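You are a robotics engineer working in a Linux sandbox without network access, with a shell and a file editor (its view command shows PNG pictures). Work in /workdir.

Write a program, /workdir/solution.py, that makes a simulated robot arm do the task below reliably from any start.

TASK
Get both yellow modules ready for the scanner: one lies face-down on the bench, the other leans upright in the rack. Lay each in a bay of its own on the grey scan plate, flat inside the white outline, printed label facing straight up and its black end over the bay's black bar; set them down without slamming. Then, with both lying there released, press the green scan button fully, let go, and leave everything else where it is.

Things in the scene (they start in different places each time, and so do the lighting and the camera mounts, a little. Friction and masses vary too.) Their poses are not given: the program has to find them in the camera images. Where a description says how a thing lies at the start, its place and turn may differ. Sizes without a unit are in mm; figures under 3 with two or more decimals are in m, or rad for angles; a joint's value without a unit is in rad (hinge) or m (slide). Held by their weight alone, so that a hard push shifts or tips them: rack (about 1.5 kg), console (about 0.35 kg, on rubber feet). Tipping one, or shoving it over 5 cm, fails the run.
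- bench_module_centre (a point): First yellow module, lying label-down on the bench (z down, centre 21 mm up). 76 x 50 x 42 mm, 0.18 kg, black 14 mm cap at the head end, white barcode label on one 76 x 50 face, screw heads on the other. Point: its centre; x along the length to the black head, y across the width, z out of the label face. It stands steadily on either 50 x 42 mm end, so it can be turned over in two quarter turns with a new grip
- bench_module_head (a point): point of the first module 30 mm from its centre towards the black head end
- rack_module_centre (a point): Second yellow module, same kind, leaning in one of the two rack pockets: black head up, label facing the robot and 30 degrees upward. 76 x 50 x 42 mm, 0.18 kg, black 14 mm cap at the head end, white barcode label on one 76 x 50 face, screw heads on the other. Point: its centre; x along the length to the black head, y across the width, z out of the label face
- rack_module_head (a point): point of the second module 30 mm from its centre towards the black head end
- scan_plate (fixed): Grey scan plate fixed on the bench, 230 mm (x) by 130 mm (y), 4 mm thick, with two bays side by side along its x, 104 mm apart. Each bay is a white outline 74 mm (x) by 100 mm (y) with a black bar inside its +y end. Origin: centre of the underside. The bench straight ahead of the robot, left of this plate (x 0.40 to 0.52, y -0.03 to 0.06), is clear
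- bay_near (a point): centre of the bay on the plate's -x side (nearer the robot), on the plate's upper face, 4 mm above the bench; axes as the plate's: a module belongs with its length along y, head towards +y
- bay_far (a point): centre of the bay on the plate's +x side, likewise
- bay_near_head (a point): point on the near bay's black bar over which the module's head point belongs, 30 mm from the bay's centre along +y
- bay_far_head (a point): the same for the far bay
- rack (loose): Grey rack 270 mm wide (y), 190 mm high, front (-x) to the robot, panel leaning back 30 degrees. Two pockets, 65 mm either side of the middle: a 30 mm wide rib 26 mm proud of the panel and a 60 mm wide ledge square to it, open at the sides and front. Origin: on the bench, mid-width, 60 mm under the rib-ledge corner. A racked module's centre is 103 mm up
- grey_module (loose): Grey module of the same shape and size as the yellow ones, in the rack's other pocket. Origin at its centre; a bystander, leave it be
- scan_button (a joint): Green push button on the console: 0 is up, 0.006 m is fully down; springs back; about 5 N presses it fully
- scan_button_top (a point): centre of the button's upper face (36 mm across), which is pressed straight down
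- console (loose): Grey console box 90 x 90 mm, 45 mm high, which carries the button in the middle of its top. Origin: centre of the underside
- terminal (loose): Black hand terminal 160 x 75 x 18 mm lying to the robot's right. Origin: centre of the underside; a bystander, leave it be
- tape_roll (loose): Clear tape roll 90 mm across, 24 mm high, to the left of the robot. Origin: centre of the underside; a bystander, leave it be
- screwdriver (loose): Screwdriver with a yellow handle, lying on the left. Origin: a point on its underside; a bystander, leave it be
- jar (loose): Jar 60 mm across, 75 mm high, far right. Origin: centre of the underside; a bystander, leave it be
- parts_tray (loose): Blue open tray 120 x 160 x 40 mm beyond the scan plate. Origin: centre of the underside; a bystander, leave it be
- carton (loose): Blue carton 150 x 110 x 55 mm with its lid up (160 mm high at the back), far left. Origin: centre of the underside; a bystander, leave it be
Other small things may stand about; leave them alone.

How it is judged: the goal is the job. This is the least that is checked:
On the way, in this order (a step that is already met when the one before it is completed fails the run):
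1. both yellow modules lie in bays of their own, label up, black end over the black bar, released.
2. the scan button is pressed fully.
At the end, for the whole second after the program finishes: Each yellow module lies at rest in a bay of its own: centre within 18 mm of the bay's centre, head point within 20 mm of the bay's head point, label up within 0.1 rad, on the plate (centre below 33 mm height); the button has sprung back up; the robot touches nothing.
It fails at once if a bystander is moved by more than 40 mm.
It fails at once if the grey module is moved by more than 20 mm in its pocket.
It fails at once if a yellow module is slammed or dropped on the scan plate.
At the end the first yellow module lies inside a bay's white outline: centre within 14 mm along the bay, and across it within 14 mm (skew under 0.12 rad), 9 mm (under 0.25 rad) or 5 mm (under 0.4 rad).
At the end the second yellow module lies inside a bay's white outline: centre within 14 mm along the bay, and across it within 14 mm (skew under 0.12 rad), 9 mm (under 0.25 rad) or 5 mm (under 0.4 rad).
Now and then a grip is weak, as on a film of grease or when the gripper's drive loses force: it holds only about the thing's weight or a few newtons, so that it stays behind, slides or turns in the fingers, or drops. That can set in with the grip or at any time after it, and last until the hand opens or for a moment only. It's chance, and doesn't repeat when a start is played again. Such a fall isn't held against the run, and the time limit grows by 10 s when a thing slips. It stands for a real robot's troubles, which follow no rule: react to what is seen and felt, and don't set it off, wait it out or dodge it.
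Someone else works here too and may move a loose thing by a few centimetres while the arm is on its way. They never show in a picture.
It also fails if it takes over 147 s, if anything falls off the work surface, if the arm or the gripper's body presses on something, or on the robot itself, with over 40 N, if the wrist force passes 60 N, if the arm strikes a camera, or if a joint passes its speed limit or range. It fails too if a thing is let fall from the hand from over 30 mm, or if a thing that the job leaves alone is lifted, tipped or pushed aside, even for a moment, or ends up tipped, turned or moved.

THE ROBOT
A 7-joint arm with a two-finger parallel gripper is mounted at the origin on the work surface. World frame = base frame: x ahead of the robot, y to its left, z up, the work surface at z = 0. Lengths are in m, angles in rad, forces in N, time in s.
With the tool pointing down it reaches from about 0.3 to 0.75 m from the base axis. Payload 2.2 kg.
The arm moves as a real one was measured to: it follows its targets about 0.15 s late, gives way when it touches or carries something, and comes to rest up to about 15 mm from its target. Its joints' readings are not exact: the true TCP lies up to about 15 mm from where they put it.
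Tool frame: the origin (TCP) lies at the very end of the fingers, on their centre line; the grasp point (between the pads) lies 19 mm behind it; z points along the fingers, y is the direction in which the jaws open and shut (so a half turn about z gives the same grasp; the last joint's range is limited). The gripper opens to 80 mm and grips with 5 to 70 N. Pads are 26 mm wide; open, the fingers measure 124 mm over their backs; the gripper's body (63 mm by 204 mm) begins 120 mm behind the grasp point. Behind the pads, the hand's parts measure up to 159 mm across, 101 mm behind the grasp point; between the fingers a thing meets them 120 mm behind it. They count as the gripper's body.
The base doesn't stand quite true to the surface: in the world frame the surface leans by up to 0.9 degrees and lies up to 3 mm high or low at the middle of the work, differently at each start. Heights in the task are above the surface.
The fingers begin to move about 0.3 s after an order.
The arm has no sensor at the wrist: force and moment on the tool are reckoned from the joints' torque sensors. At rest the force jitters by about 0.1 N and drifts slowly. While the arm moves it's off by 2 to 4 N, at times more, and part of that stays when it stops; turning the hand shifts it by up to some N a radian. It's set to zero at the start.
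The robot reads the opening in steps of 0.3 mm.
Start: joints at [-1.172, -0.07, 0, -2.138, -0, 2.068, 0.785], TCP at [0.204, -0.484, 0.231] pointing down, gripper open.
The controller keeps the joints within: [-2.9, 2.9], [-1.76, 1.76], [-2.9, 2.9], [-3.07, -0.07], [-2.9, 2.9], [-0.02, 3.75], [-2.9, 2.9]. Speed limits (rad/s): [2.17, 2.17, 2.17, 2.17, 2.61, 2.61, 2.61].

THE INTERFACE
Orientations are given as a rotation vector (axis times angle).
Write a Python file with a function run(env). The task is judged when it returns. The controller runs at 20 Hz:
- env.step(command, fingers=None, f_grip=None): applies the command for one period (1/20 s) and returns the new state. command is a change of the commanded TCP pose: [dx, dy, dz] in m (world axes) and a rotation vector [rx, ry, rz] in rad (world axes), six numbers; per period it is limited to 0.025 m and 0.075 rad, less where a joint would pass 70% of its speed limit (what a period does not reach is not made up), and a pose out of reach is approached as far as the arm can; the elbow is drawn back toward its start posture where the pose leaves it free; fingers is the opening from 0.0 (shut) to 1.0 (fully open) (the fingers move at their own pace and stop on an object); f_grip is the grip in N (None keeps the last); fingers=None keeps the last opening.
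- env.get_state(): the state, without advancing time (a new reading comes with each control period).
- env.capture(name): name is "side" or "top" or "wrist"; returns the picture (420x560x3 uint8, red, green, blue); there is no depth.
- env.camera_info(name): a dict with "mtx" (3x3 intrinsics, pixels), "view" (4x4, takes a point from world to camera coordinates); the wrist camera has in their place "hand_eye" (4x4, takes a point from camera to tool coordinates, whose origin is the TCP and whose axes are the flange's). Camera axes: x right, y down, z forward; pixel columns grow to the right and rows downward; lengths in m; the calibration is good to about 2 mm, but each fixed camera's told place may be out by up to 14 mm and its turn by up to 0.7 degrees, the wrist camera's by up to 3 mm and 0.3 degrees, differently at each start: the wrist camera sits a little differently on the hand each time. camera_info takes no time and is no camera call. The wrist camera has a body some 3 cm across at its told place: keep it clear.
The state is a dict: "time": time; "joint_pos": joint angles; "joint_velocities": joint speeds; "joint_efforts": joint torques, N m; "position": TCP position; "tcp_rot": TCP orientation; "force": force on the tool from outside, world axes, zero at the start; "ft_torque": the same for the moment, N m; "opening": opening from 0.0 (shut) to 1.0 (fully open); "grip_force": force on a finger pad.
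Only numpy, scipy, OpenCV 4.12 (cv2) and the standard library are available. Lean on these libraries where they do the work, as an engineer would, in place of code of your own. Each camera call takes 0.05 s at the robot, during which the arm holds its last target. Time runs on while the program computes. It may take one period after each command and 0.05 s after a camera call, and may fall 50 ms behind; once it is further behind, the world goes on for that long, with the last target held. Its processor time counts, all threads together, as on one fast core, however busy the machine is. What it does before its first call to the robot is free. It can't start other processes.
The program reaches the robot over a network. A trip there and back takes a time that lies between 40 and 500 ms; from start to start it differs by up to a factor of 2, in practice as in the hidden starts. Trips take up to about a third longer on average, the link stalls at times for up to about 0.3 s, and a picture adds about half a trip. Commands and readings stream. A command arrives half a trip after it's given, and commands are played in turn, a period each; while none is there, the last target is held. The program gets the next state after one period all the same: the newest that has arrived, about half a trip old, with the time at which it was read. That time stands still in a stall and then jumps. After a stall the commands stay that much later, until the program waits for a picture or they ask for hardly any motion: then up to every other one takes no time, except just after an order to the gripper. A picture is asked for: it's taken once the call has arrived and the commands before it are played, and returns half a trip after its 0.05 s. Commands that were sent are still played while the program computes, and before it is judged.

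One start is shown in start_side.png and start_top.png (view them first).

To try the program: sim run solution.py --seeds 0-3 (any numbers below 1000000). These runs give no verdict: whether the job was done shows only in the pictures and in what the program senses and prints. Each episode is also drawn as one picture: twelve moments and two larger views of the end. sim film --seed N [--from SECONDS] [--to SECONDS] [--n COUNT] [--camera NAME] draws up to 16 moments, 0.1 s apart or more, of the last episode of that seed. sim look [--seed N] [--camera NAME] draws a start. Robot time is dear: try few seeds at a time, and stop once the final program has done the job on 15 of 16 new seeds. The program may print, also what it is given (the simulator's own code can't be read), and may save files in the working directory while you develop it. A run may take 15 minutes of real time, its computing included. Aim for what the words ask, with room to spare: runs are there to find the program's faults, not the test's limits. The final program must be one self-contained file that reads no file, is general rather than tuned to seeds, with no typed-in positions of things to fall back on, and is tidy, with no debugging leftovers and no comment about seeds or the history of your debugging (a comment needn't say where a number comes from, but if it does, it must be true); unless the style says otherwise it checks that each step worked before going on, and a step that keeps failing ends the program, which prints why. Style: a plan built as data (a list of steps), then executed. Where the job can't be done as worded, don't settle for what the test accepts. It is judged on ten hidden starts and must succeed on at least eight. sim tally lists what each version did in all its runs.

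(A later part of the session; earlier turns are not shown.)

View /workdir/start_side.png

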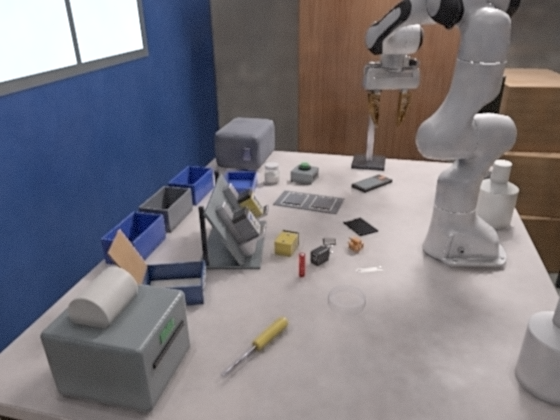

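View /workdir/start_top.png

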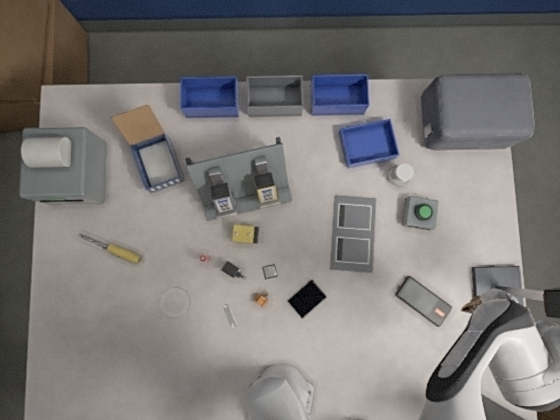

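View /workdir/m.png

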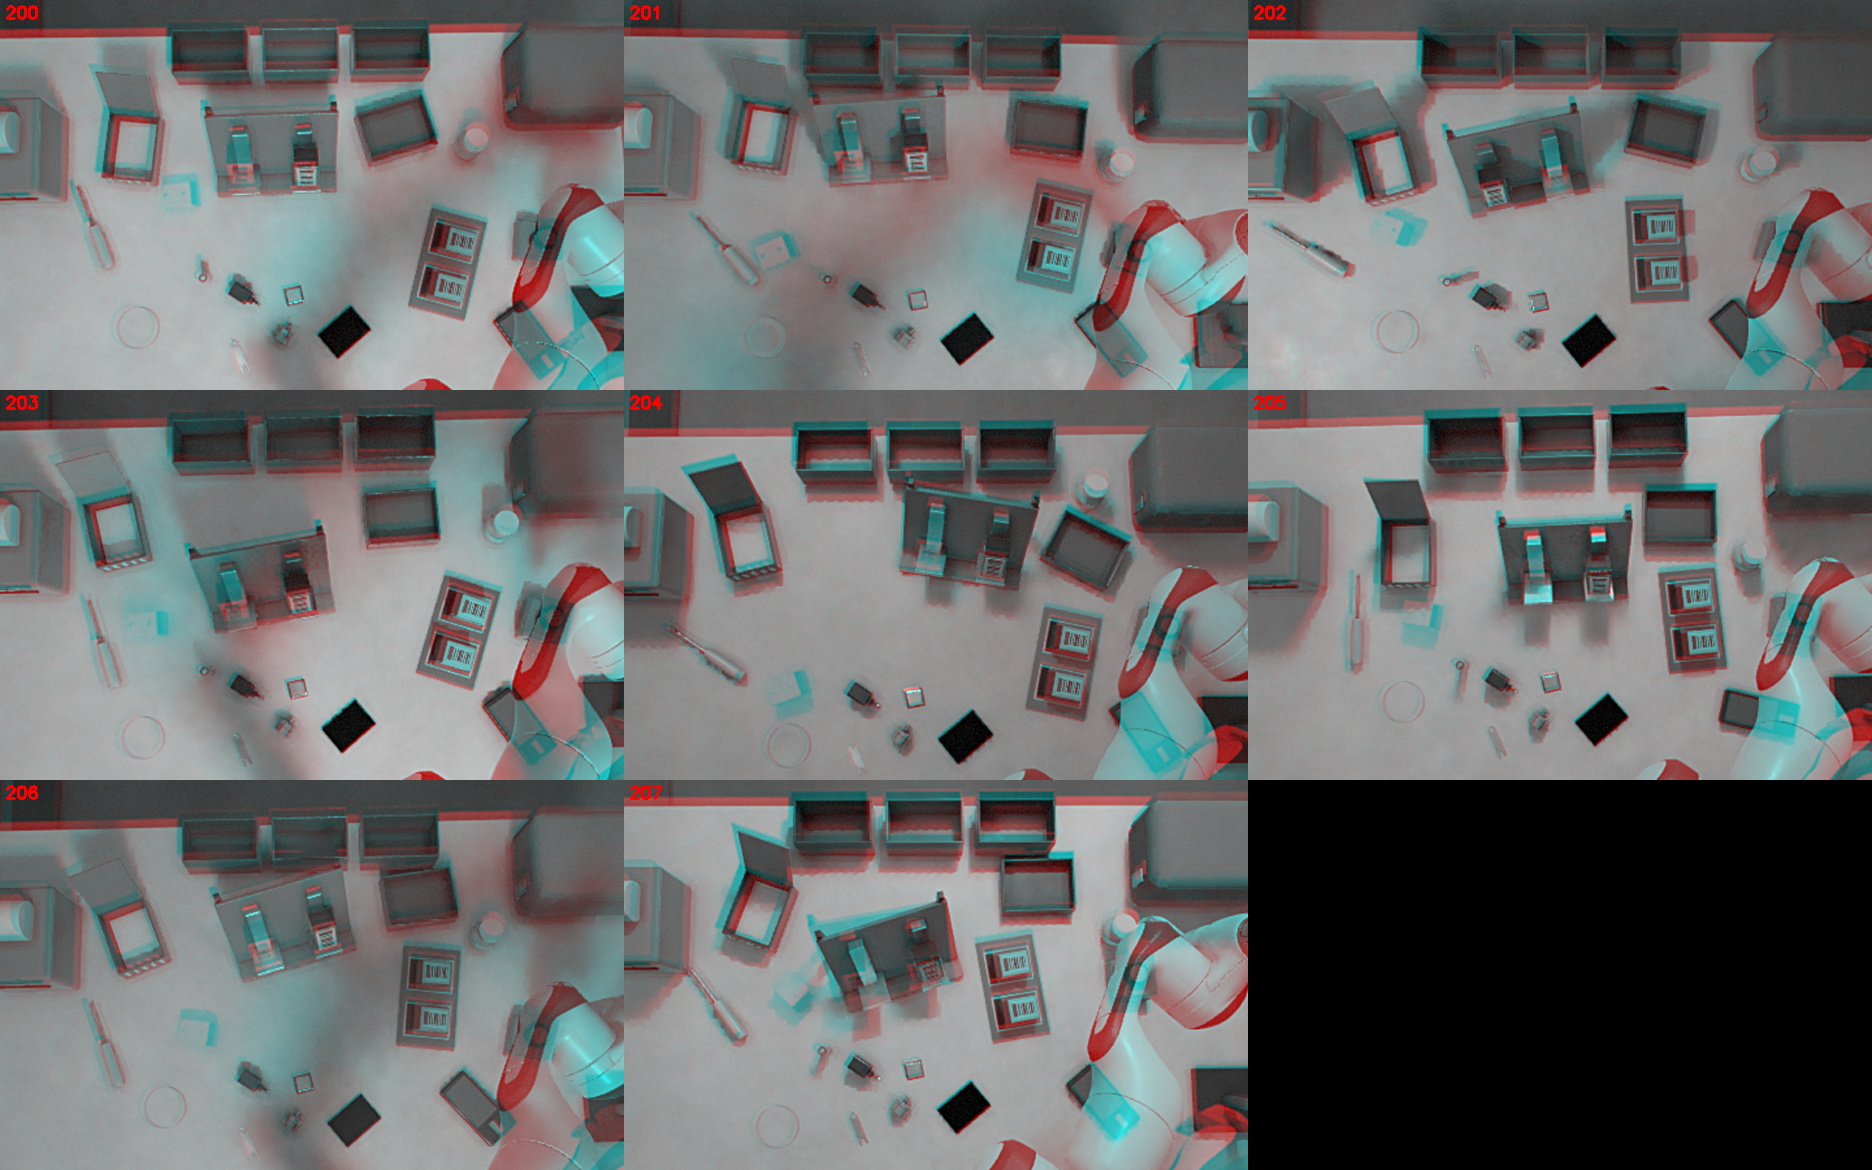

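```bash
cd /workdir && sim film --seed 207 --from 27 --to 36 --n 16 --camera top; sim film --seed 207 --from 27 --to 36 --n 16 --camera side; sim film --seed 205 --from 32 --to 41 --n 16 --camera side
```

```text
picture: /workdir/pics/part_4_207.png
picture: /workdir/pics/part_5_207.png
picture: /workdir/pics/part_6_205.png
```

View /workdir/pics/part_4_207.png

View /workdir/pics/part_5_207.png

View /workdir/pics/film_52_207.png

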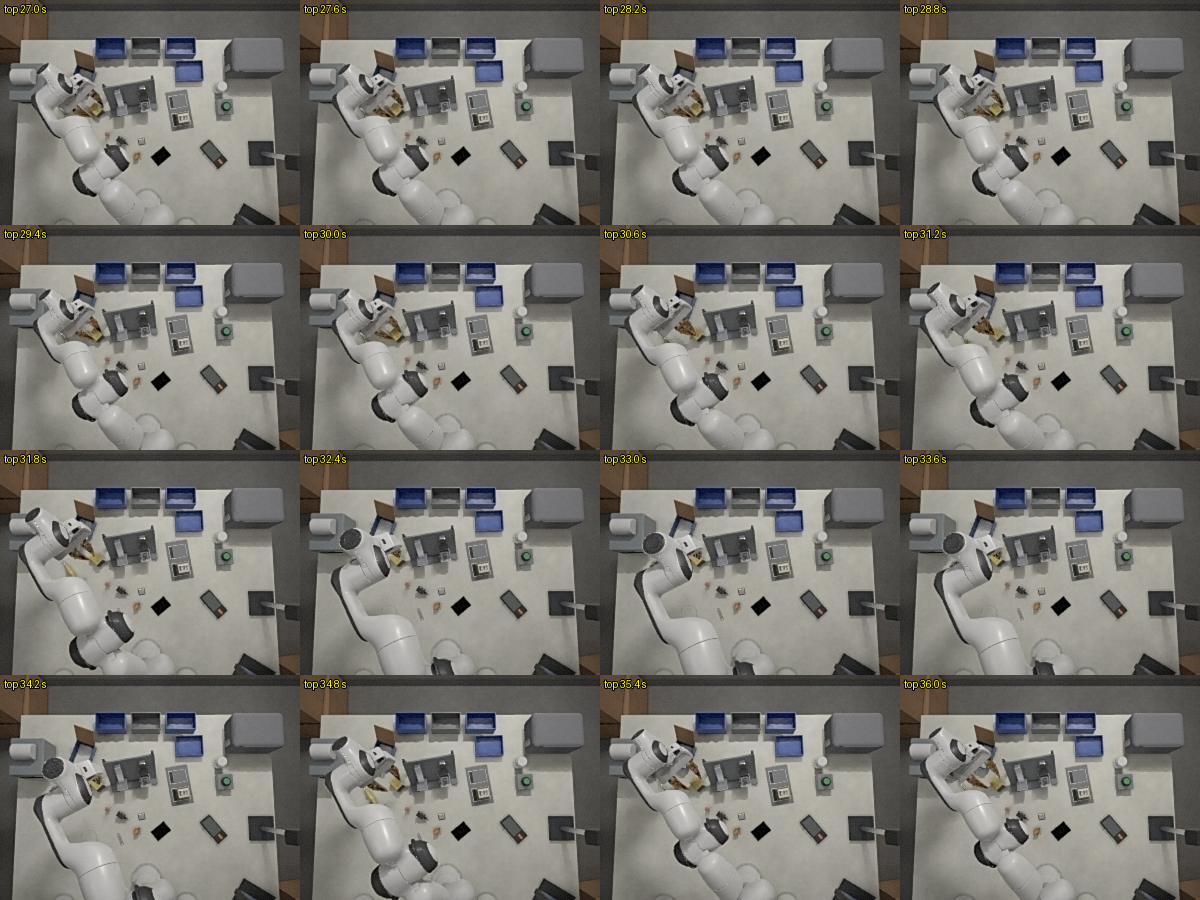

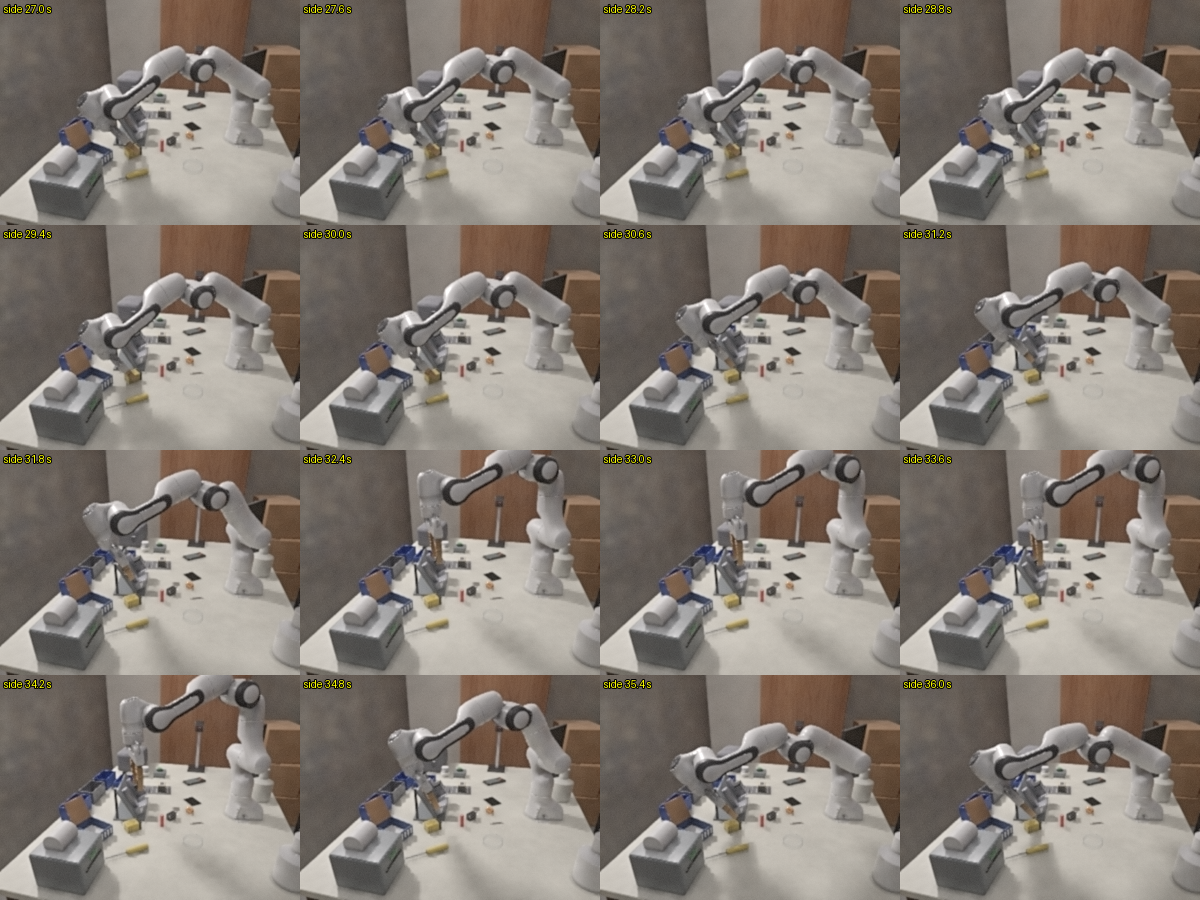

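```text
The path /workdir/pics/film_52_207.png does not exist. Please provide a valid path.
```

```bash
cd /workdir && sim film --seed 207 --from 39 --to 69 --n 16 --camera top; sim film --seed 207 --from 39 --to 69 --n 16 --camera wrist
```

View /workdir/pics/part_7_207.png

View /workdir/pics/part_8_207.png

```text
picture: /workdir/pics/part_7_207.png
picture: /workdir/pics/part_8_207.png
```

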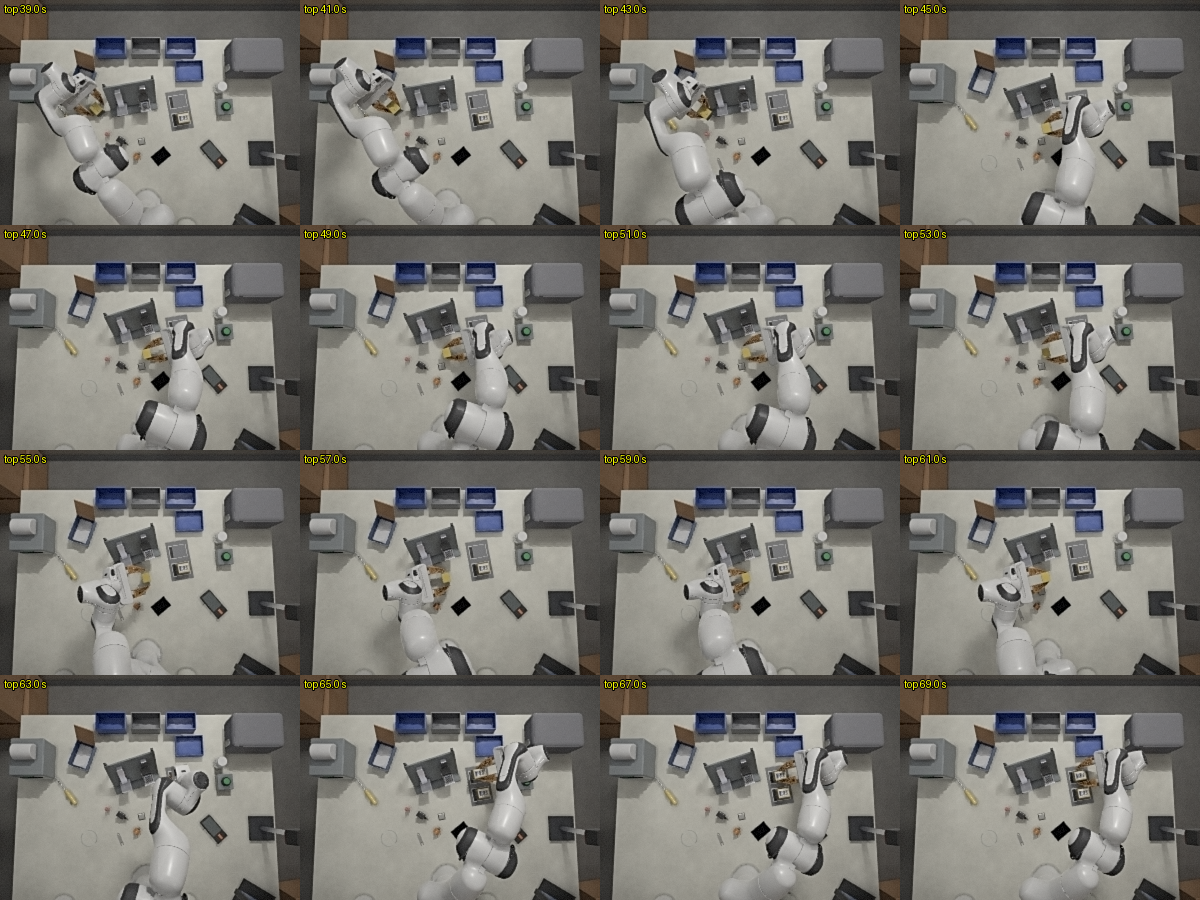

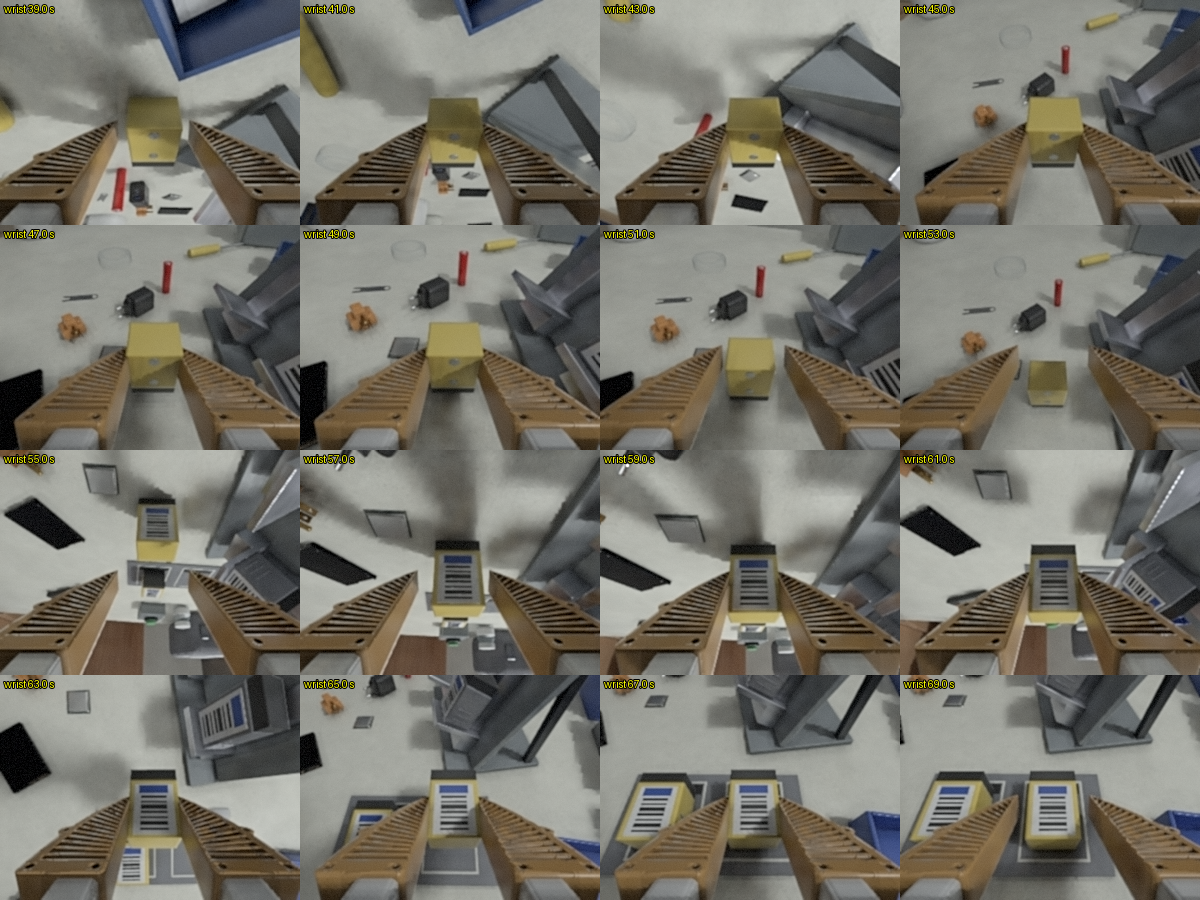

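```bash
cd /workdir && sim film --seed 207 --from 42.7 --to 44.2 --n 16 --camera top; sim film --seed 207 --from 42.7 --to 44.2 --n 16 --camera side;  sim film --seed 207 --from 42.7 --to 44.2 --n 16 --camera wrist; python3 -c "
import cv2,numpy as np
rows=[]
for f,(x,y) in (('9',(50,50)),('10',(70,70))):
    a=cv2.imread(f'pics/part_{f}_207.png');T=[a[r*225+y:r*225+y+100,c*300+x:c*300+x+120] for r in range(4) for c in range(4)]
    T=[cv2.resize(t,None,fx=3,fy=3,interpolation=cv2.INTER_CUBIC) for t in T[2:12]];rows+=[np.hstack(T[:5]),np.hstack(T[5:])]
cv2.imwrite('m.png',np.vstack(rows))"
```

View /workdir/m.png

View /workdir/pics/part_11_207.png

```text
picture: /workdir/pics/part_9_207.png
picture: /workdir/pics/part_10_207.png
picture: /workdir/pics/part_11_207.png
```

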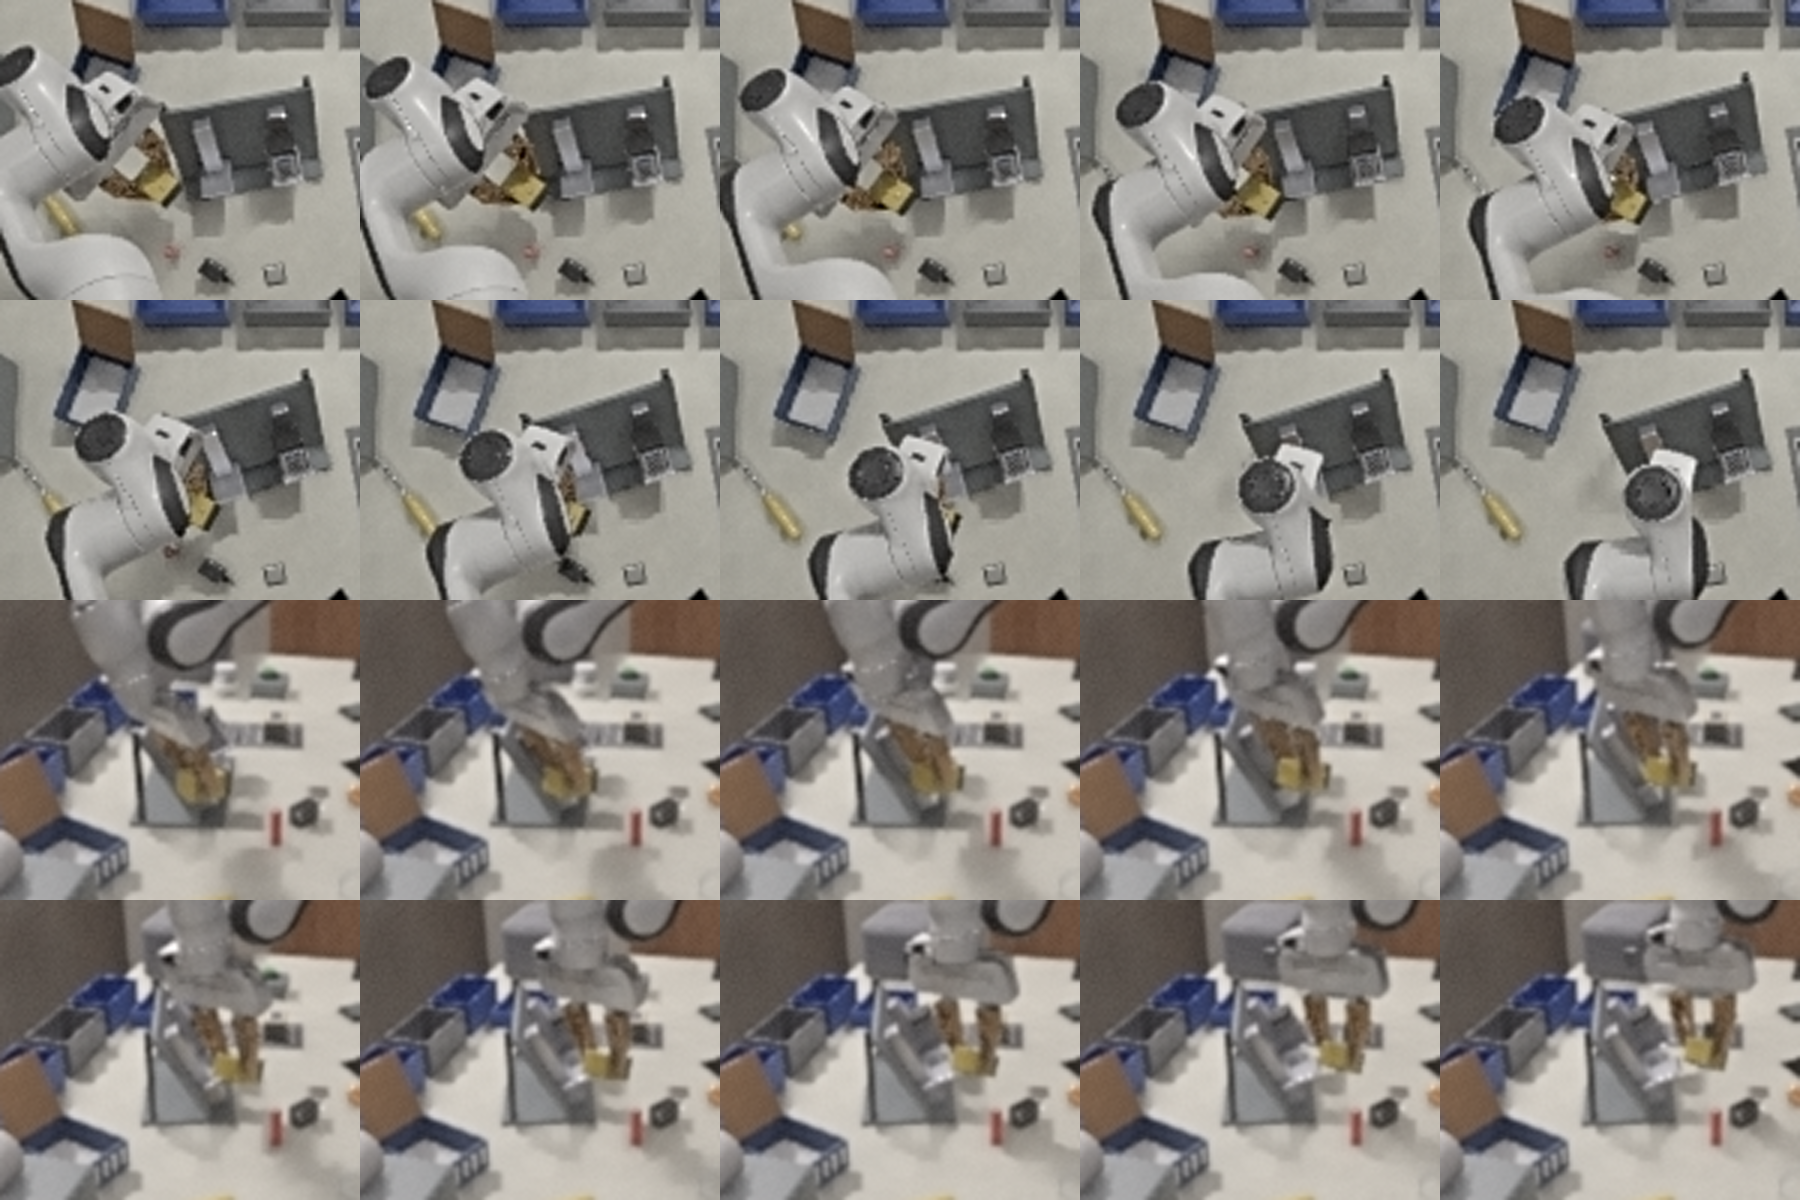

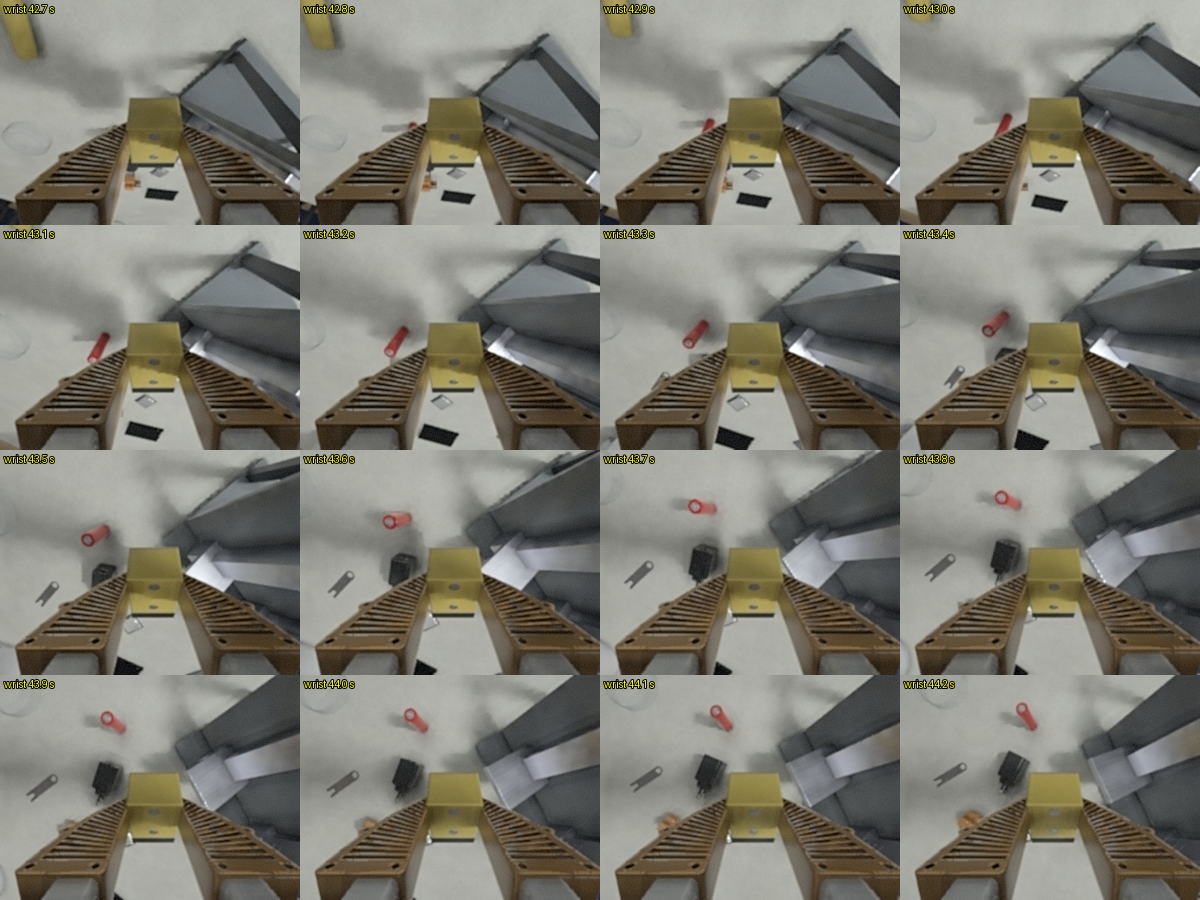

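```bash
cd /workdir && wc -l src/* && cat src/a_head.py src/c_plan.py
```

```bash
cd /workdir && cat src/d_job.py
```

```bash
cd /workdir && cat src/b_vision.py; cat src/z_dev.py
```

```text
  149 src/a_head.py
  432 src/b_vision.py
  342 src/c_plan.py
  569 src/d_job.py
   40 src/z_dev.py
 1532 total
"""Lay both yellow modules label-up in the scan plate's bays, then press the scan button.

The program surveys the bench, builds a plan (a list of Steps) by searching a graph of
grips and resting poses, and executes it. Every step checks its own result. After a failed
step the plan is built anew from what the cameras then show; a step that keeps failing ends
the program, which prints why.

Poses are 4x4 matrices; lengths are in m and angles in rad unless marked otherwise.
"""
import copy
import functools
import itertools
from collections import Counter
from dataclasses import dataclass

import cv2
import numpy as np
from scipy.optimize import least_squares
from scipy.sparse import csr_matrix
from scipy.sparse.csgraph import dijkstra
from scipy.spatial import KDTree
from scipy.spatial.transform import Rotation

cv2.setNumThreads(1)

# The things. A module's axes: x to the black head, y across, z out of the label.
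MODULE_HALF = np.array([0.038, 0.025, 0.021])
CAP_X = 0.024                                # where the black cap begins
LABEL = (-0.036, 0.019, 0.020)               # on the label face: from x, to x, half width
BLUE_BAR = (0.007, 0.016, 0.0145)            # the label's heading, likewise
PLATE_HALF = np.array([0.115, 0.065])
PLATE_THICKNESS = 0.004
BAY_HALF = np.array([0.037, 0.050])
BAY_X = {"near bay": -0.052, "far bay": 0.052}
RACK_LEAN = np.radians(30)
RACK_MODULE_HEIGHT = 0.103
POCKET_Y = 0.065
BUTTON_RADIUS = 0.0174                       # as it shows in pictures, without its rim
BUTTON_HEIGHT = 0.065                        # first guess, corrected by its apparent size
BUTTON_TRAVEL = 0.006
CLEAR_PATCH = np.array([[0.40, -0.03], [0.52, 0.06]])

# The robot.
PERIOD = 0.05
MAX_OPENING = 0.08
GRASP_POINT = 0.019                          # behind the TCP
GRIP_FORCE = 40.0
REST_JOINTS = np.array([-1.172, -0.07, 0.0, -2.138, 0.0, 2.068, 0.785])
JOINT_RANGE = np.array([[-2.9, -1.76, -2.9, -3.07, -2.9, -0.02, -2.9],
                        [2.9, 1.76, 2.9, -0.07, 2.9, 3.75, 2.9]])
JOINT_MARGINS = np.array([0.3, 0.3, 0.3, 0.06, 0.35, 0.3, 0.35])         # kept from the limits
SPEED_LIMITS = np.array([2.17, 2.17, 2.17, 2.17, 2.61, 2.61, 2.61])
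LINKS = [(0, 0.333, 0), (0, 0, -1), (0, 0.316, 1), (0.0825, 0, 1),       # modified DH: a, d,
         (-0.0825, 0.384, -1), (0, 0, 1), (0.088, 0, 1)]                 # quarter turns
TOOL_LENGTH = 0.3123                         # from the last joint's origin to the TCP
FLANGE_DEPTH = 0.205                         # from the flange to the TCP
# True joint angles less their readings, calibrated by viewing fixed things from many postures.
JOINT_OFFSETS = np.radians([0, 0.6, 0.45, 0.22, 1.17, -0.8, -1.9])
ELBOW_PULL = np.array([0, 1, 1, 1, 1, 1, 0]) * 0.6       # towards the rest posture, per second
# The arm gives way like springs at the flange and in the joints, held back by joint friction.
FLANGE_STIFFNESS = np.diag([750.0, 750, 750, 15, 15, 15])
JOINT_STIFFNESS = np.diag([40.0, 30, 50, 25, 35, 25, 10])
JOINT_FRICTION = np.array([0.45, 0.75, 0.45, 0.45, 0.47, 0.75, 0.26])


class StepFailed(Exception):
    """A step's check showed that it did not work."""


# ---------------------------------------------------------------- geometry

def turn(axis, angle):
    return Rotation.from_euler(axis, angle).as_matrix()


def pose(rotation=np.eye(3), position=(0, 0, 0)):
    result = np.eye(4)
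    result[:3, :3], result[:3, 3] = rotation, position
    return result


def shifted(frame, offset):
    return pose(frame[:3, :3], frame[:3, 3] + offset)


def raised(frame, height):
    return shifted(frame, (0, 0, height))


def transform(frame, points):
    return np.asarray(points) @ frame[:3, :3].T + frame[:3, 3]


def difference(a, b):
    """Distance and angle between two poses."""
    cosine = (np.trace(a[:3, :3].T @ b[:3, :3]) - 1) / 2
    return np.linalg.norm(a[:3, 3] - b[:3, 3]), np.arccos(np.clip(cosine, -1, 1))


def twist(start, end):
    """The shift and the rotation vector, in world axes, from one pose to another."""
    return np.concatenate([end[:3, 3] - start[:3, 3],
                           cv2.Rodrigues(end[:3, :3] @ start[:3, :3].T)[0].ravel()])


def alike(a, b, distance, degrees=np.inf):
    apart, angle = difference(a, b)
    return apart < distance and angle < np.radians(degrees)


def nearest_first(frames, other):
    return sorted(frames, key=lambda frame: difference(frame, other)[0])


def grid(*axes):
    return np.stack(np.meshgrid(*axes, indexing="ij"), -1).reshape(-1, len(axes))


def box_corners(half):
    return grid(*[(-h, h) for h in half])


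def box_points(low, high, spacing=0.015):
    """Points on the surface of an axis-aligned box."""
    points = grid(*[np.linspace(a, b, int(np.ceil((b - a) / spacing)) + 1)
                    for a, b in zip(low, high)])
    return points[(np.isclose(points, low) | np.isclose(points, high)).any(1)]


def half_height(rotation):
    """How far a module so turned reaches above and below its centre."""
    return np.abs(rotation[..., 2, :3]) @ MODULE_HALF


LABEL_UP = np.eye(3)
LABEL_DOWN = turn("x", np.pi)
RESTING_FACES = [LABEL_UP, LABEL_DOWN] + [turn(axis, side * np.pi / 2)
                                          for axis in "xy" for side in (1, -1)]
RACKED = turn("y", RACK_LEAN - np.pi / 2)


def yawed(rotations, degrees):
    return np.array([turn("z", np.radians(yaw)) @ r for r in rotations for yaw in degrees])


def bay_pose(plate, bay):
    """Where a module belongs in a bay. The plate's pose is that of its upper face."""
    return plate @ pose(turn("z", np.pi / 2), (BAY_X[bay], 0, MODULE_HALF[2]))


# ---------------------------------------------------------------- reach and clearance

def link_frames(joints):
    """The frames of the seven joints, then the tool's."""
    frames, frame = [], np.eye(4)
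    for (a, d, quarters), angle in zip(LINKS, joints):
        c, s, ca, sa = np.cos(angle), np.sin(angle), 1 - abs(quarters), quarters
        frame = frame @ [[c, -s, 0, a], [s * ca, c * ca, -sa, -d * sa],
                         [s * sa, c * sa, ca, d * ca], [0, 0, 0, 1]]
        frames.append(frame)
    return np.array(frames + [frame @ FLANGE_TO_TOOL])


FLANGE_TO_TOOL = pose(turn("z", -np.pi / 4), (0, 0, TOOL_LENGTH))
DOWN = turn("x", np.pi)
OUT_OF_BOUNDS = 100.0         # the cost of a joint that is inside its margin


def waypoint(tool):
    """A tool pose as position, lean (a level rotation vector) and yaw. The yaw is unwrapped
    about the middle of the last joint's range, so that interpolation keeps inside it."""
    axis = np.array([tool[1, 2], -tool[0, 2], 0])
    lean = axis * np.arccos(np.clip(-tool[2, 2], -1, 1)) / max(np.linalg.norm(axis), 1e-9)
    upright = cv2.Rodrigues(-lean)[0] @ tool[:3, 0]
    middle = np.arctan2(tool[1, 3], tool[0, 3]) + np.pi / 4
    yaw = middle + (np.arctan2(upright[1], upright[0]) - middle + np.pi) % (2 * np.pi) - np.pi
    return np.array([*tool[:3, 3], *lean[:2], yaw])


def tool_pose(point):
    lean, yaw = (cv2.Rodrigues(np.array(v, float))[0] for v in ([*point[3:5], 0], [0, 0, point[5]]))
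    return pose(lean @ yaw @ DOWN, point[:3])


def jacobian(frames, behind=0.0):
    """For the point that lies some way behind the TCP."""
    axes, point = frames[:7, :3, 2], frames[7, :3, 3] - behind * frames[7, :3, 2]
    return np.vstack([np.cross(axes, point - frames[:7, :3, 3]).T, axes.T])


def joint_change(joints, motion, seconds):
    """How the controller turns a small tool motion into joint motion."""
    matrix = jacobian(link_frames(joints))
    pull = seconds * ELBOW_PULL * (REST_JOINTS - joints)
    return pull + matrix.T @ np.linalg.solve(matrix @ matrix.T + 1e-4 * np.eye(6),
                                             motion - matrix @ pull)


def allowance(joints, directions):
    """What to add to a tool target to make up for the joints' offsets, and for their friction
    when they last turned in some directions."""
    frames = link_frames(joints)
    at_flange = jacobian(frames, FLANGE_DEPTH)
    stiffness = at_flange.T @ FLANGE_STIFFNESS @ at_flange + JOINT_STIFFNESS
    held_back = np.linalg.solve(stiffness, JOINT_FRICTION * directions)
    return jacobian(frames) @ (held_back - JOINT_OFFSETS)


def solve_joints(tool):
    """The joints that the controller would take for a tool pose, or None if out of reach."""
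    joints = REST_JOINTS.copy()
    joints[0] = np.arctan2(tool[1, 3], tool[0, 3])
    joints[6] += joints[0] - waypoint(tool)[5]
    for _ in range(20):
        error = twist(link_frames(joints)[7], tool)
        if np.linalg.norm(error) < 0.003:
            return joints
        change = joint_change(joints, error, 0.5)
        joints = joints + change / max(np.abs(change).max() / 0.5, 1)
    return None


def strain(joints):
    """The cost of a posture with a joint near its limit, the elbow swung out, or the wrist so
    straight that it may flip over."""
    slack = np.minimum(joints - JOINT_RANGE[0], JOINT_RANGE[1] - joints) - JOINT_MARGINS
    return (np.sum(60 * np.maximum(0.2 - slack, 0) ** 2 + OUT_OF_BOUNDS * (slack < 0))
            + 4 * max(abs(joints[2]) - 1.1, 0) ** 2 + 25 * max(joints[5] - 2.75, 0) ** 2)


def postures(joints, route):
    """The joints that the controller will go through on a route, at every other waypoint."""
    for point in route[::2]:
        motion = twist(link_frames(joints)[7], tool_pose(point))
        joints = joints + joint_change(joints, motion, 2 * PERIOD)
        yield joints


@functools.cache
def hand_boxes(opening):
    """The hand's +y half as boxes: centre, half size, and clearance it may do without."""
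    boxes = [(0, opening / 2 + thick / 2, -depth + 0.01, 0.013, thick / 2, 0.01, 0.012)
             for depth in np.arange(0.02, 0.13, 0.02) for thick in [min(0.43 * depth, 0.04)]]
    boxes += [(0, 0, -0.13, 0.02, 0.08, 0.012, 0),             # finger carriages
              (0, 0, -0.175, 0.032, 0.102, 0.036, 0),          # body
              (0.06, 0, -0.19, 0.028, 0.025, 0.025, 0),        # camera
              (0, 0, -0.29, 0.048, 0.048, 0.08, 0)]            # last link
    return np.array(boxes)


MODULE_BOX = np.array([(0, 0, 0, *MODULE_HALF, 0.008)])
MODULE_POINTS = box_points(-MODULE_HALF, MODULE_HALF, 0.013)


def clearance(frame, boxes, obstacles):
    """The least gap between obstacle points and boxes that are mirrored in a frame's y."""
    local = (obstacles - frame[:3, 3]) @ frame[:3, :3]
    local[:, 1] = np.abs(local[:, 1])
    low, high = (boxes[:, :3] - boxes[:, 3:6]).min(0), (boxes[:, :3] + boxes[:, 3:6]).max(0)
    local = local[((local > low - 0.04) & (local < high + 0.04)).all(1)]
    outside = np.maximum(np.abs(local[:, None] - boxes[:, :3]) - boxes[:, 3:6], 0)
    gaps = np.sqrt((outside ** 2).sum(-1))
    return np.min(gaps + np.minimum(boxes[:, 6], 2 * gaps), initial=0.04)


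def hand_gap(tool, obstacles, opening, held_with=None):
    """The clearance of the hand, and of the module that it holds."""
    gap = clearance(tool, hand_boxes(opening), obstacles)
    if held_with is None:
        return gap
    return min(gap, clearance(tool @ np.linalg.inv(held_with), MODULE_BOX, obstacles))


def rack_points(rack):
    """The rack as obstacle points: foot, rear posts, panel, and each pocket's rib and ledge."""
    upright = [box_points((-0.045, -0.135, 0), (0.125, 0.135, 0.008), 0.02),
               box_points((0.11, -0.135, 0.18), (0.125, 0.135, 0.19))]
    leaning = [box_points((-0.04, -0.135, -0.026), (0.165, 0.135, -0.026))]
    for y in (-POCKET_Y, POCKET_Y):
        leaning += [box_points((0, y - 0.015, 0), (0.135, y + 0.015, 0)),
                    box_points((0, y - 0.03, -0.026), (0, y + 0.03, 0.056))]
    leaning = transform(pose(RACKED, (0, 0, 0.06)), np.vstack(leaning))
    return transform(rack, np.vstack(upright + [leaning]))


def clutter_points(view, known_hulls):
    """Obstacle points for the dark or coloured things in the top picture, other than known ones.
    The picture has no depth, so their heights go by colour and size."""
    hue, saturation, _ = cv2.split(cv2.cvtColor(view.rgb, cv2.COLOR_RGB2HSV))
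    coloured = (saturation > 0.24) & (view.grey > 0.15)
    heights = np.where(coloured | (view.grey < 0.4), 0.03, 0)
    heights[coloured & (hue > 190)] = 0.055                              # blue boxes
    reddish = np.uint8((saturation > 0.15) & (view.grey > 0.3) & (abs(hue - 180) > 166))
    heights[cv2.dilate(reddish, np.ones((3, 3))) > 0] = 0.07             # an upright red cell
    for pixels in blobs(coloured & (hue > 15) & (hue < 37), least_area=450):
        heights[pixels[:, 1], pixels[:, 0]] = 0.16                       # the carton's lid
    heights[view.mask(known_hulls, margin=4)] = 0
    heights[cv2.morphologyEx(np.uint8(heights > 0), cv2.MORPH_OPEN, np.ones((2, 2))) == 0] = 0
    points = np.vstack([view.cast(np.argwhere(heights >= height)[:, ::-1], height)
                        for height in (0.03, 0.055, 0.07, 0.115, 0.16)])
    points = points[(np.abs(points[:, :2] - (0.5, 0)) < (0.33, 0.55)).all(1)]
    points = points[np.unique(np.floor(points / 0.014), axis=0, return_index=True)[1]]
    return np.vstack([points, points[points[:, 2] < 0.04] - (0, 0, 0.02)])


# ---------------------------------------------------------------- planning

GRIP_SETBACK = 0.014          # of the grasp point from a module's centre, to keep the tips up
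MAX_LEAN = np.radians(59)
WANTED_GAP = 0.035
EASY_YAW = 1.4                # of the hand; turning it far from this takes time
WRIST_ROOM = 0.48             # to either side; beyond it there may be tall things
ONE_STEP = 10.0               # the cost of a pick or a put
# A route's detours: how high it may rise; where it may swing towards the base, and how far.
RISES = [0, 0.03, 0.06, 0.1, 0.15]
SWINGS = [(0.5, 0), (0.5, 0.04), (0.5, 0.08), (0.5, -0.04), (0.1, 0.06), (0.1, 0.1)]


@dataclass
class Step:
    """One entry of the plan. The action is the name of the Job method that carries it out."""
    action: str
    module: str = ""
    grip: np.ndarray = None   # pick: the tool's pose in the module's frame
    place: str = ""           # put: a bay, or the turning spot
    pose: np.ndarray = None   # put: the module's pose there

    def __str__(self):
        return " ".join(filter(None, [self.action, self.module, self.place and "-> " + self.place]))


def make_grips():
    """Grips across a module's width or thickness, from all round."""
    grips = []
    for jaw, degrees in itertools.product([*np.eye(3)[1:], *-np.eye(3)[1:]], range(5, 360, 10)):
        approach = Rotation.from_rotvec(jaw * degrees, degrees=True).apply((1, 0, 0))
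        grips.append(pose(np.column_stack([np.cross(jaw, approach), jaw, approach]),
                          approach * (GRASP_POINT - GRIP_SETBACK)))
    return np.array(grips)


GRIPS = make_grips()
SPOT_TURNS = np.concatenate([yawed(RESTING_FACES[4:], range(0, 360, 15)),
                             yawed(RESTING_FACES[:4], range(0, 360, 45))])


def turning_spots(floor):
    """Poses in which a module can be set down on the clear patch of bench for a new grip."""
    (near, right), (far, left) = CLEAR_PATCH
    places = grid(np.linspace(near + 0.02, far - 0.04, 3), [right + 0.033, left - 0.033])
    return [pose(r, (*xy, floor + half_height(r))) for xy in places for r in SPOT_TURNS]


def hover_height(module):
    return half_height(module) + 0.04


def grip_width(grip):
    return 2 * np.abs(grip[:3, 1]) @ MODULE_HALF


def best_opening(module, grip, obstacles):
    """How far to open round a module, less than fully where it is tight, and the clearance."""
    def gap(opening):
        return min(hand_gap(raised(module @ grip, up), obstacles, opening)
                   for up in (0, hover_height(module)))

    wide_gap, narrow = gap(MAX_OPENING), round(grip_width(grip) + 0.02, 3)
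    if wide_gap < 0.03 and (narrow_gap := gap(narrow)) > wide_gap + 0.003:
        return narrow, narrow_gap
    return MAX_OPENING, wide_gap


def hand_cost(module, grip, obstacles):
    """What it costs, in clearance and posture, to take or leave a module with a grip."""
    tool = module @ grip
    gap = best_opening(module, grip, obstacles)[1]
    joints = solve_joints(tool) if gap > 0.003 and -tool[2, 2] > np.cos(MAX_LEAN + 0.1) else None
    if joints is None or strain(joints) >= OUT_OF_BOUNDS:
        return np.inf
    wrist = link_frames(joints)[4, :3, 3]
    gap = min(gap, wrist[2] - 0.09, np.linalg.norm(obstacles - wrist, axis=1).min() - 0.09)
    return (20 * (max(WANTED_GAP - gap, 0) / 0.025) ** 3 + strain(joints)
            + 40 * max(abs(wrist[1]) - WRIST_ROOM, 0))


def plan_moves(name, module, held_with, bay, plate, obstacles, shunned):
    """The cheapest picks and puts that bring a module into a bay, and their cost.

    Resting poses and grips are the nodes of a graph; an edge joins those that go together.
    The costly checks are only made on the edges of what is so far the shortest path.
    If the module is in the hand, held_with is its grip and the path starts from there.
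    Otherwise the first grip should be unlike the shunned ones.
    """
    floor = plate[2, 3] - PLATE_THICKNESS
    rests = np.array([bay_pose(plate, bay), *turning_spots(floor)]
                     + ([module] if held_with is None else []))
    grips = GRIPS if held_with is None else np.array([*GRIPS, held_with])
    ups = rests[:, 2, :3] @ grips[:, :3, :3]             # world z in the tool: grip, rest, axis
    grip_ids, rest_ids = np.nonzero((-ups[..., 2] > np.cos(MAX_LEAN)) & (abs(ups[..., 1]) < 0.3))
    lean = np.arccos(np.clip(-ups[grip_ids, rest_ids, 2], -1, 1))
    facing = np.einsum("nij,nj->ni", rests[rest_ids, :2, :3], grips[grip_ids, :3, 0])
    yaw_off = np.abs(np.angle((facing @ (1, 1j)) * np.exp(-1j * EASY_YAW)))
    # Standing head up, a module shows little but its cap to a camera on the hand's upper side.
    poor_view = (rests[rest_ids, 2, 0] > 0.95) * (ups[grip_ids, rest_ids, 0] > 0) * np.cos(lean)
    ahead = rests[rest_ids, 0, 3]                        # further ahead is nearer the rack
    costs = ONE_STEP + 0.7 * (lean / (np.pi / 4)) ** 4 + 0.6 * yaw_off + 8 * poor_view + 3 * ahead
    grip_nodes = len(rests) + grip_ids
    edge_of = {ends: edge for edge, ends in enumerate(zip(rest_ids.tolist(), grip_nodes.tolist()))}
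    size = len(rests) + len(grips)
    start = len(rests) - 1 if held_with is None else size - 1
    for edge, grip in itertools.product(np.flatnonzero(rest_ids == start), shunned):
        costs[edge] += 3 * ONE_STEP * alike(grips[grip_ids[edge]], grip, np.inf, 15)
    checked = set()
    while True:
        graph = csr_matrix((costs, (rest_ids, grip_nodes)), (size, size))
        totals, onward = dijkstra(graph, directed=False, indices=0, return_predecessors=True)
        if not np.isfinite(totals[start]):
            return None, np.inf
        path = [start]
        while path[-1] != 0:
            path.append(int(onward[path[-1]]))
        unchecked = {edge_of[min(ends), max(ends)] for ends in zip(path, path[1:])} - checked
        if not unchecked:
            break
        for edge in unchecked:
            rest, grip = rests[rest_ids[edge]], grips[grip_ids[edge]]
            if rest_ids[edge] != start and clearance(rest, MODULE_BOX, obstacles) < 0.02:
                costs[rest_ids == rest_ids[edge]] = np.inf
            else:
                costs[edge] += hand_cost(rest, grip, obstacles)
        checked |= unchecked
    return [Step("pick", name, grip=grips[node - len(rests)]) if node >= len(rests) else
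            Step("put", name, place="turning spot" if node else bay, pose=rests[node])
            for node in path[1:]], totals[start]


def trajectory(points, speed, spin=1.0, ramp=8):
    """Waypoints, one per period, along a chain of waypoints, with eased ends and corners."""
    points = np.array(points)
    legs = np.diff(points, axis=0)
    times = np.maximum(np.linalg.norm(legs[:, :3], axis=1) / speed,
                       np.linalg.norm(legs[:, 3:], axis=1) / spin)
    times = np.concatenate([[0], np.cumsum(times + 1e-6)])
    clock = np.arange(-ramp, np.ceil(times[-1] / PERIOD) + ramp) * PERIOD
    window = np.hanning(ramp + 2)[1:-1]
    columns = [np.convolve(np.interp(clock, times, column), window / window.sum(), "valid")
               for column in points.T]
    return np.transpose(columns)[1:]


def detours(first, last, avoid=None):
    """Chains of waypoints that may rise, swing in or out, and turn the hand upright on the way.
    The most direct come first; passing above the points to avoid counts as a detour."""
    below = None if avoid is None else KDTree(avoid[:, :2])
    chains = []
    for rise, (share, pull), upright in itertools.product(RISES, SWINGS, (0, 1)):
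        over = np.array([first, first + share * (last - first), last])
        over[1, :2] *= 1 - pull / np.linalg.norm(over[1, :2])
        over[1, 3:5] *= 1 - upright
        if rise:
            over[:, 2] = np.maximum(over[:, 2], min(first[2], last[2]) + rise)
        extra = rise + abs(pull) + 0.02 * upright
        if below is not None:
            exposed = below.query(np.linspace(over[:-1, :2], over[1:, :2], 12))[0] < 0.04
            extra += 1.5 * exposed.mean(0) @ np.linalg.norm(np.diff(over[:, :2], axis=0), axis=1)
        chains.append((extra, [first, *over, last]))
    return [chain for _, chain in sorted(chains, key=lambda item: item[0])]


def plan_route(joints, start, goal, obstacles, opening, held_with=None):
    """A route between two tool poses that keeps clear of the obstacles and doesn't strain the
    arm, or else the one that comes closest. A module is carried round things where it can be."""
    def gap(point):
        return hand_gap(tool_pose(point), obstacles, opening, held_with)

    first, last = waypoint(start), waypoint(goal)
    enough = min(WANTED_GAP, gap(first), gap(last)) - 0.004
    bearable = 1.5 + max(strain(q) for q in (joints, solve_joints(goal)) if q is not None)
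    speed, avoid = (0.35, None) if held_with is None else (0.28, obstacles)
    best, least_fault = None, np.inf
    for chain in detours(first, last, avoid):
        route = trajectory(chain, speed)
        fault = 3000 * max(enough - min(map(gap, route[::2])), 0)
        if fault < least_fault:
            fault += max(max(map(strain, postures(joints, route))) - bearable, 0)
        if fault < least_fault:
            best, least_fault = route, fault
        if least_fault < 0.5:
            break
    return best
```

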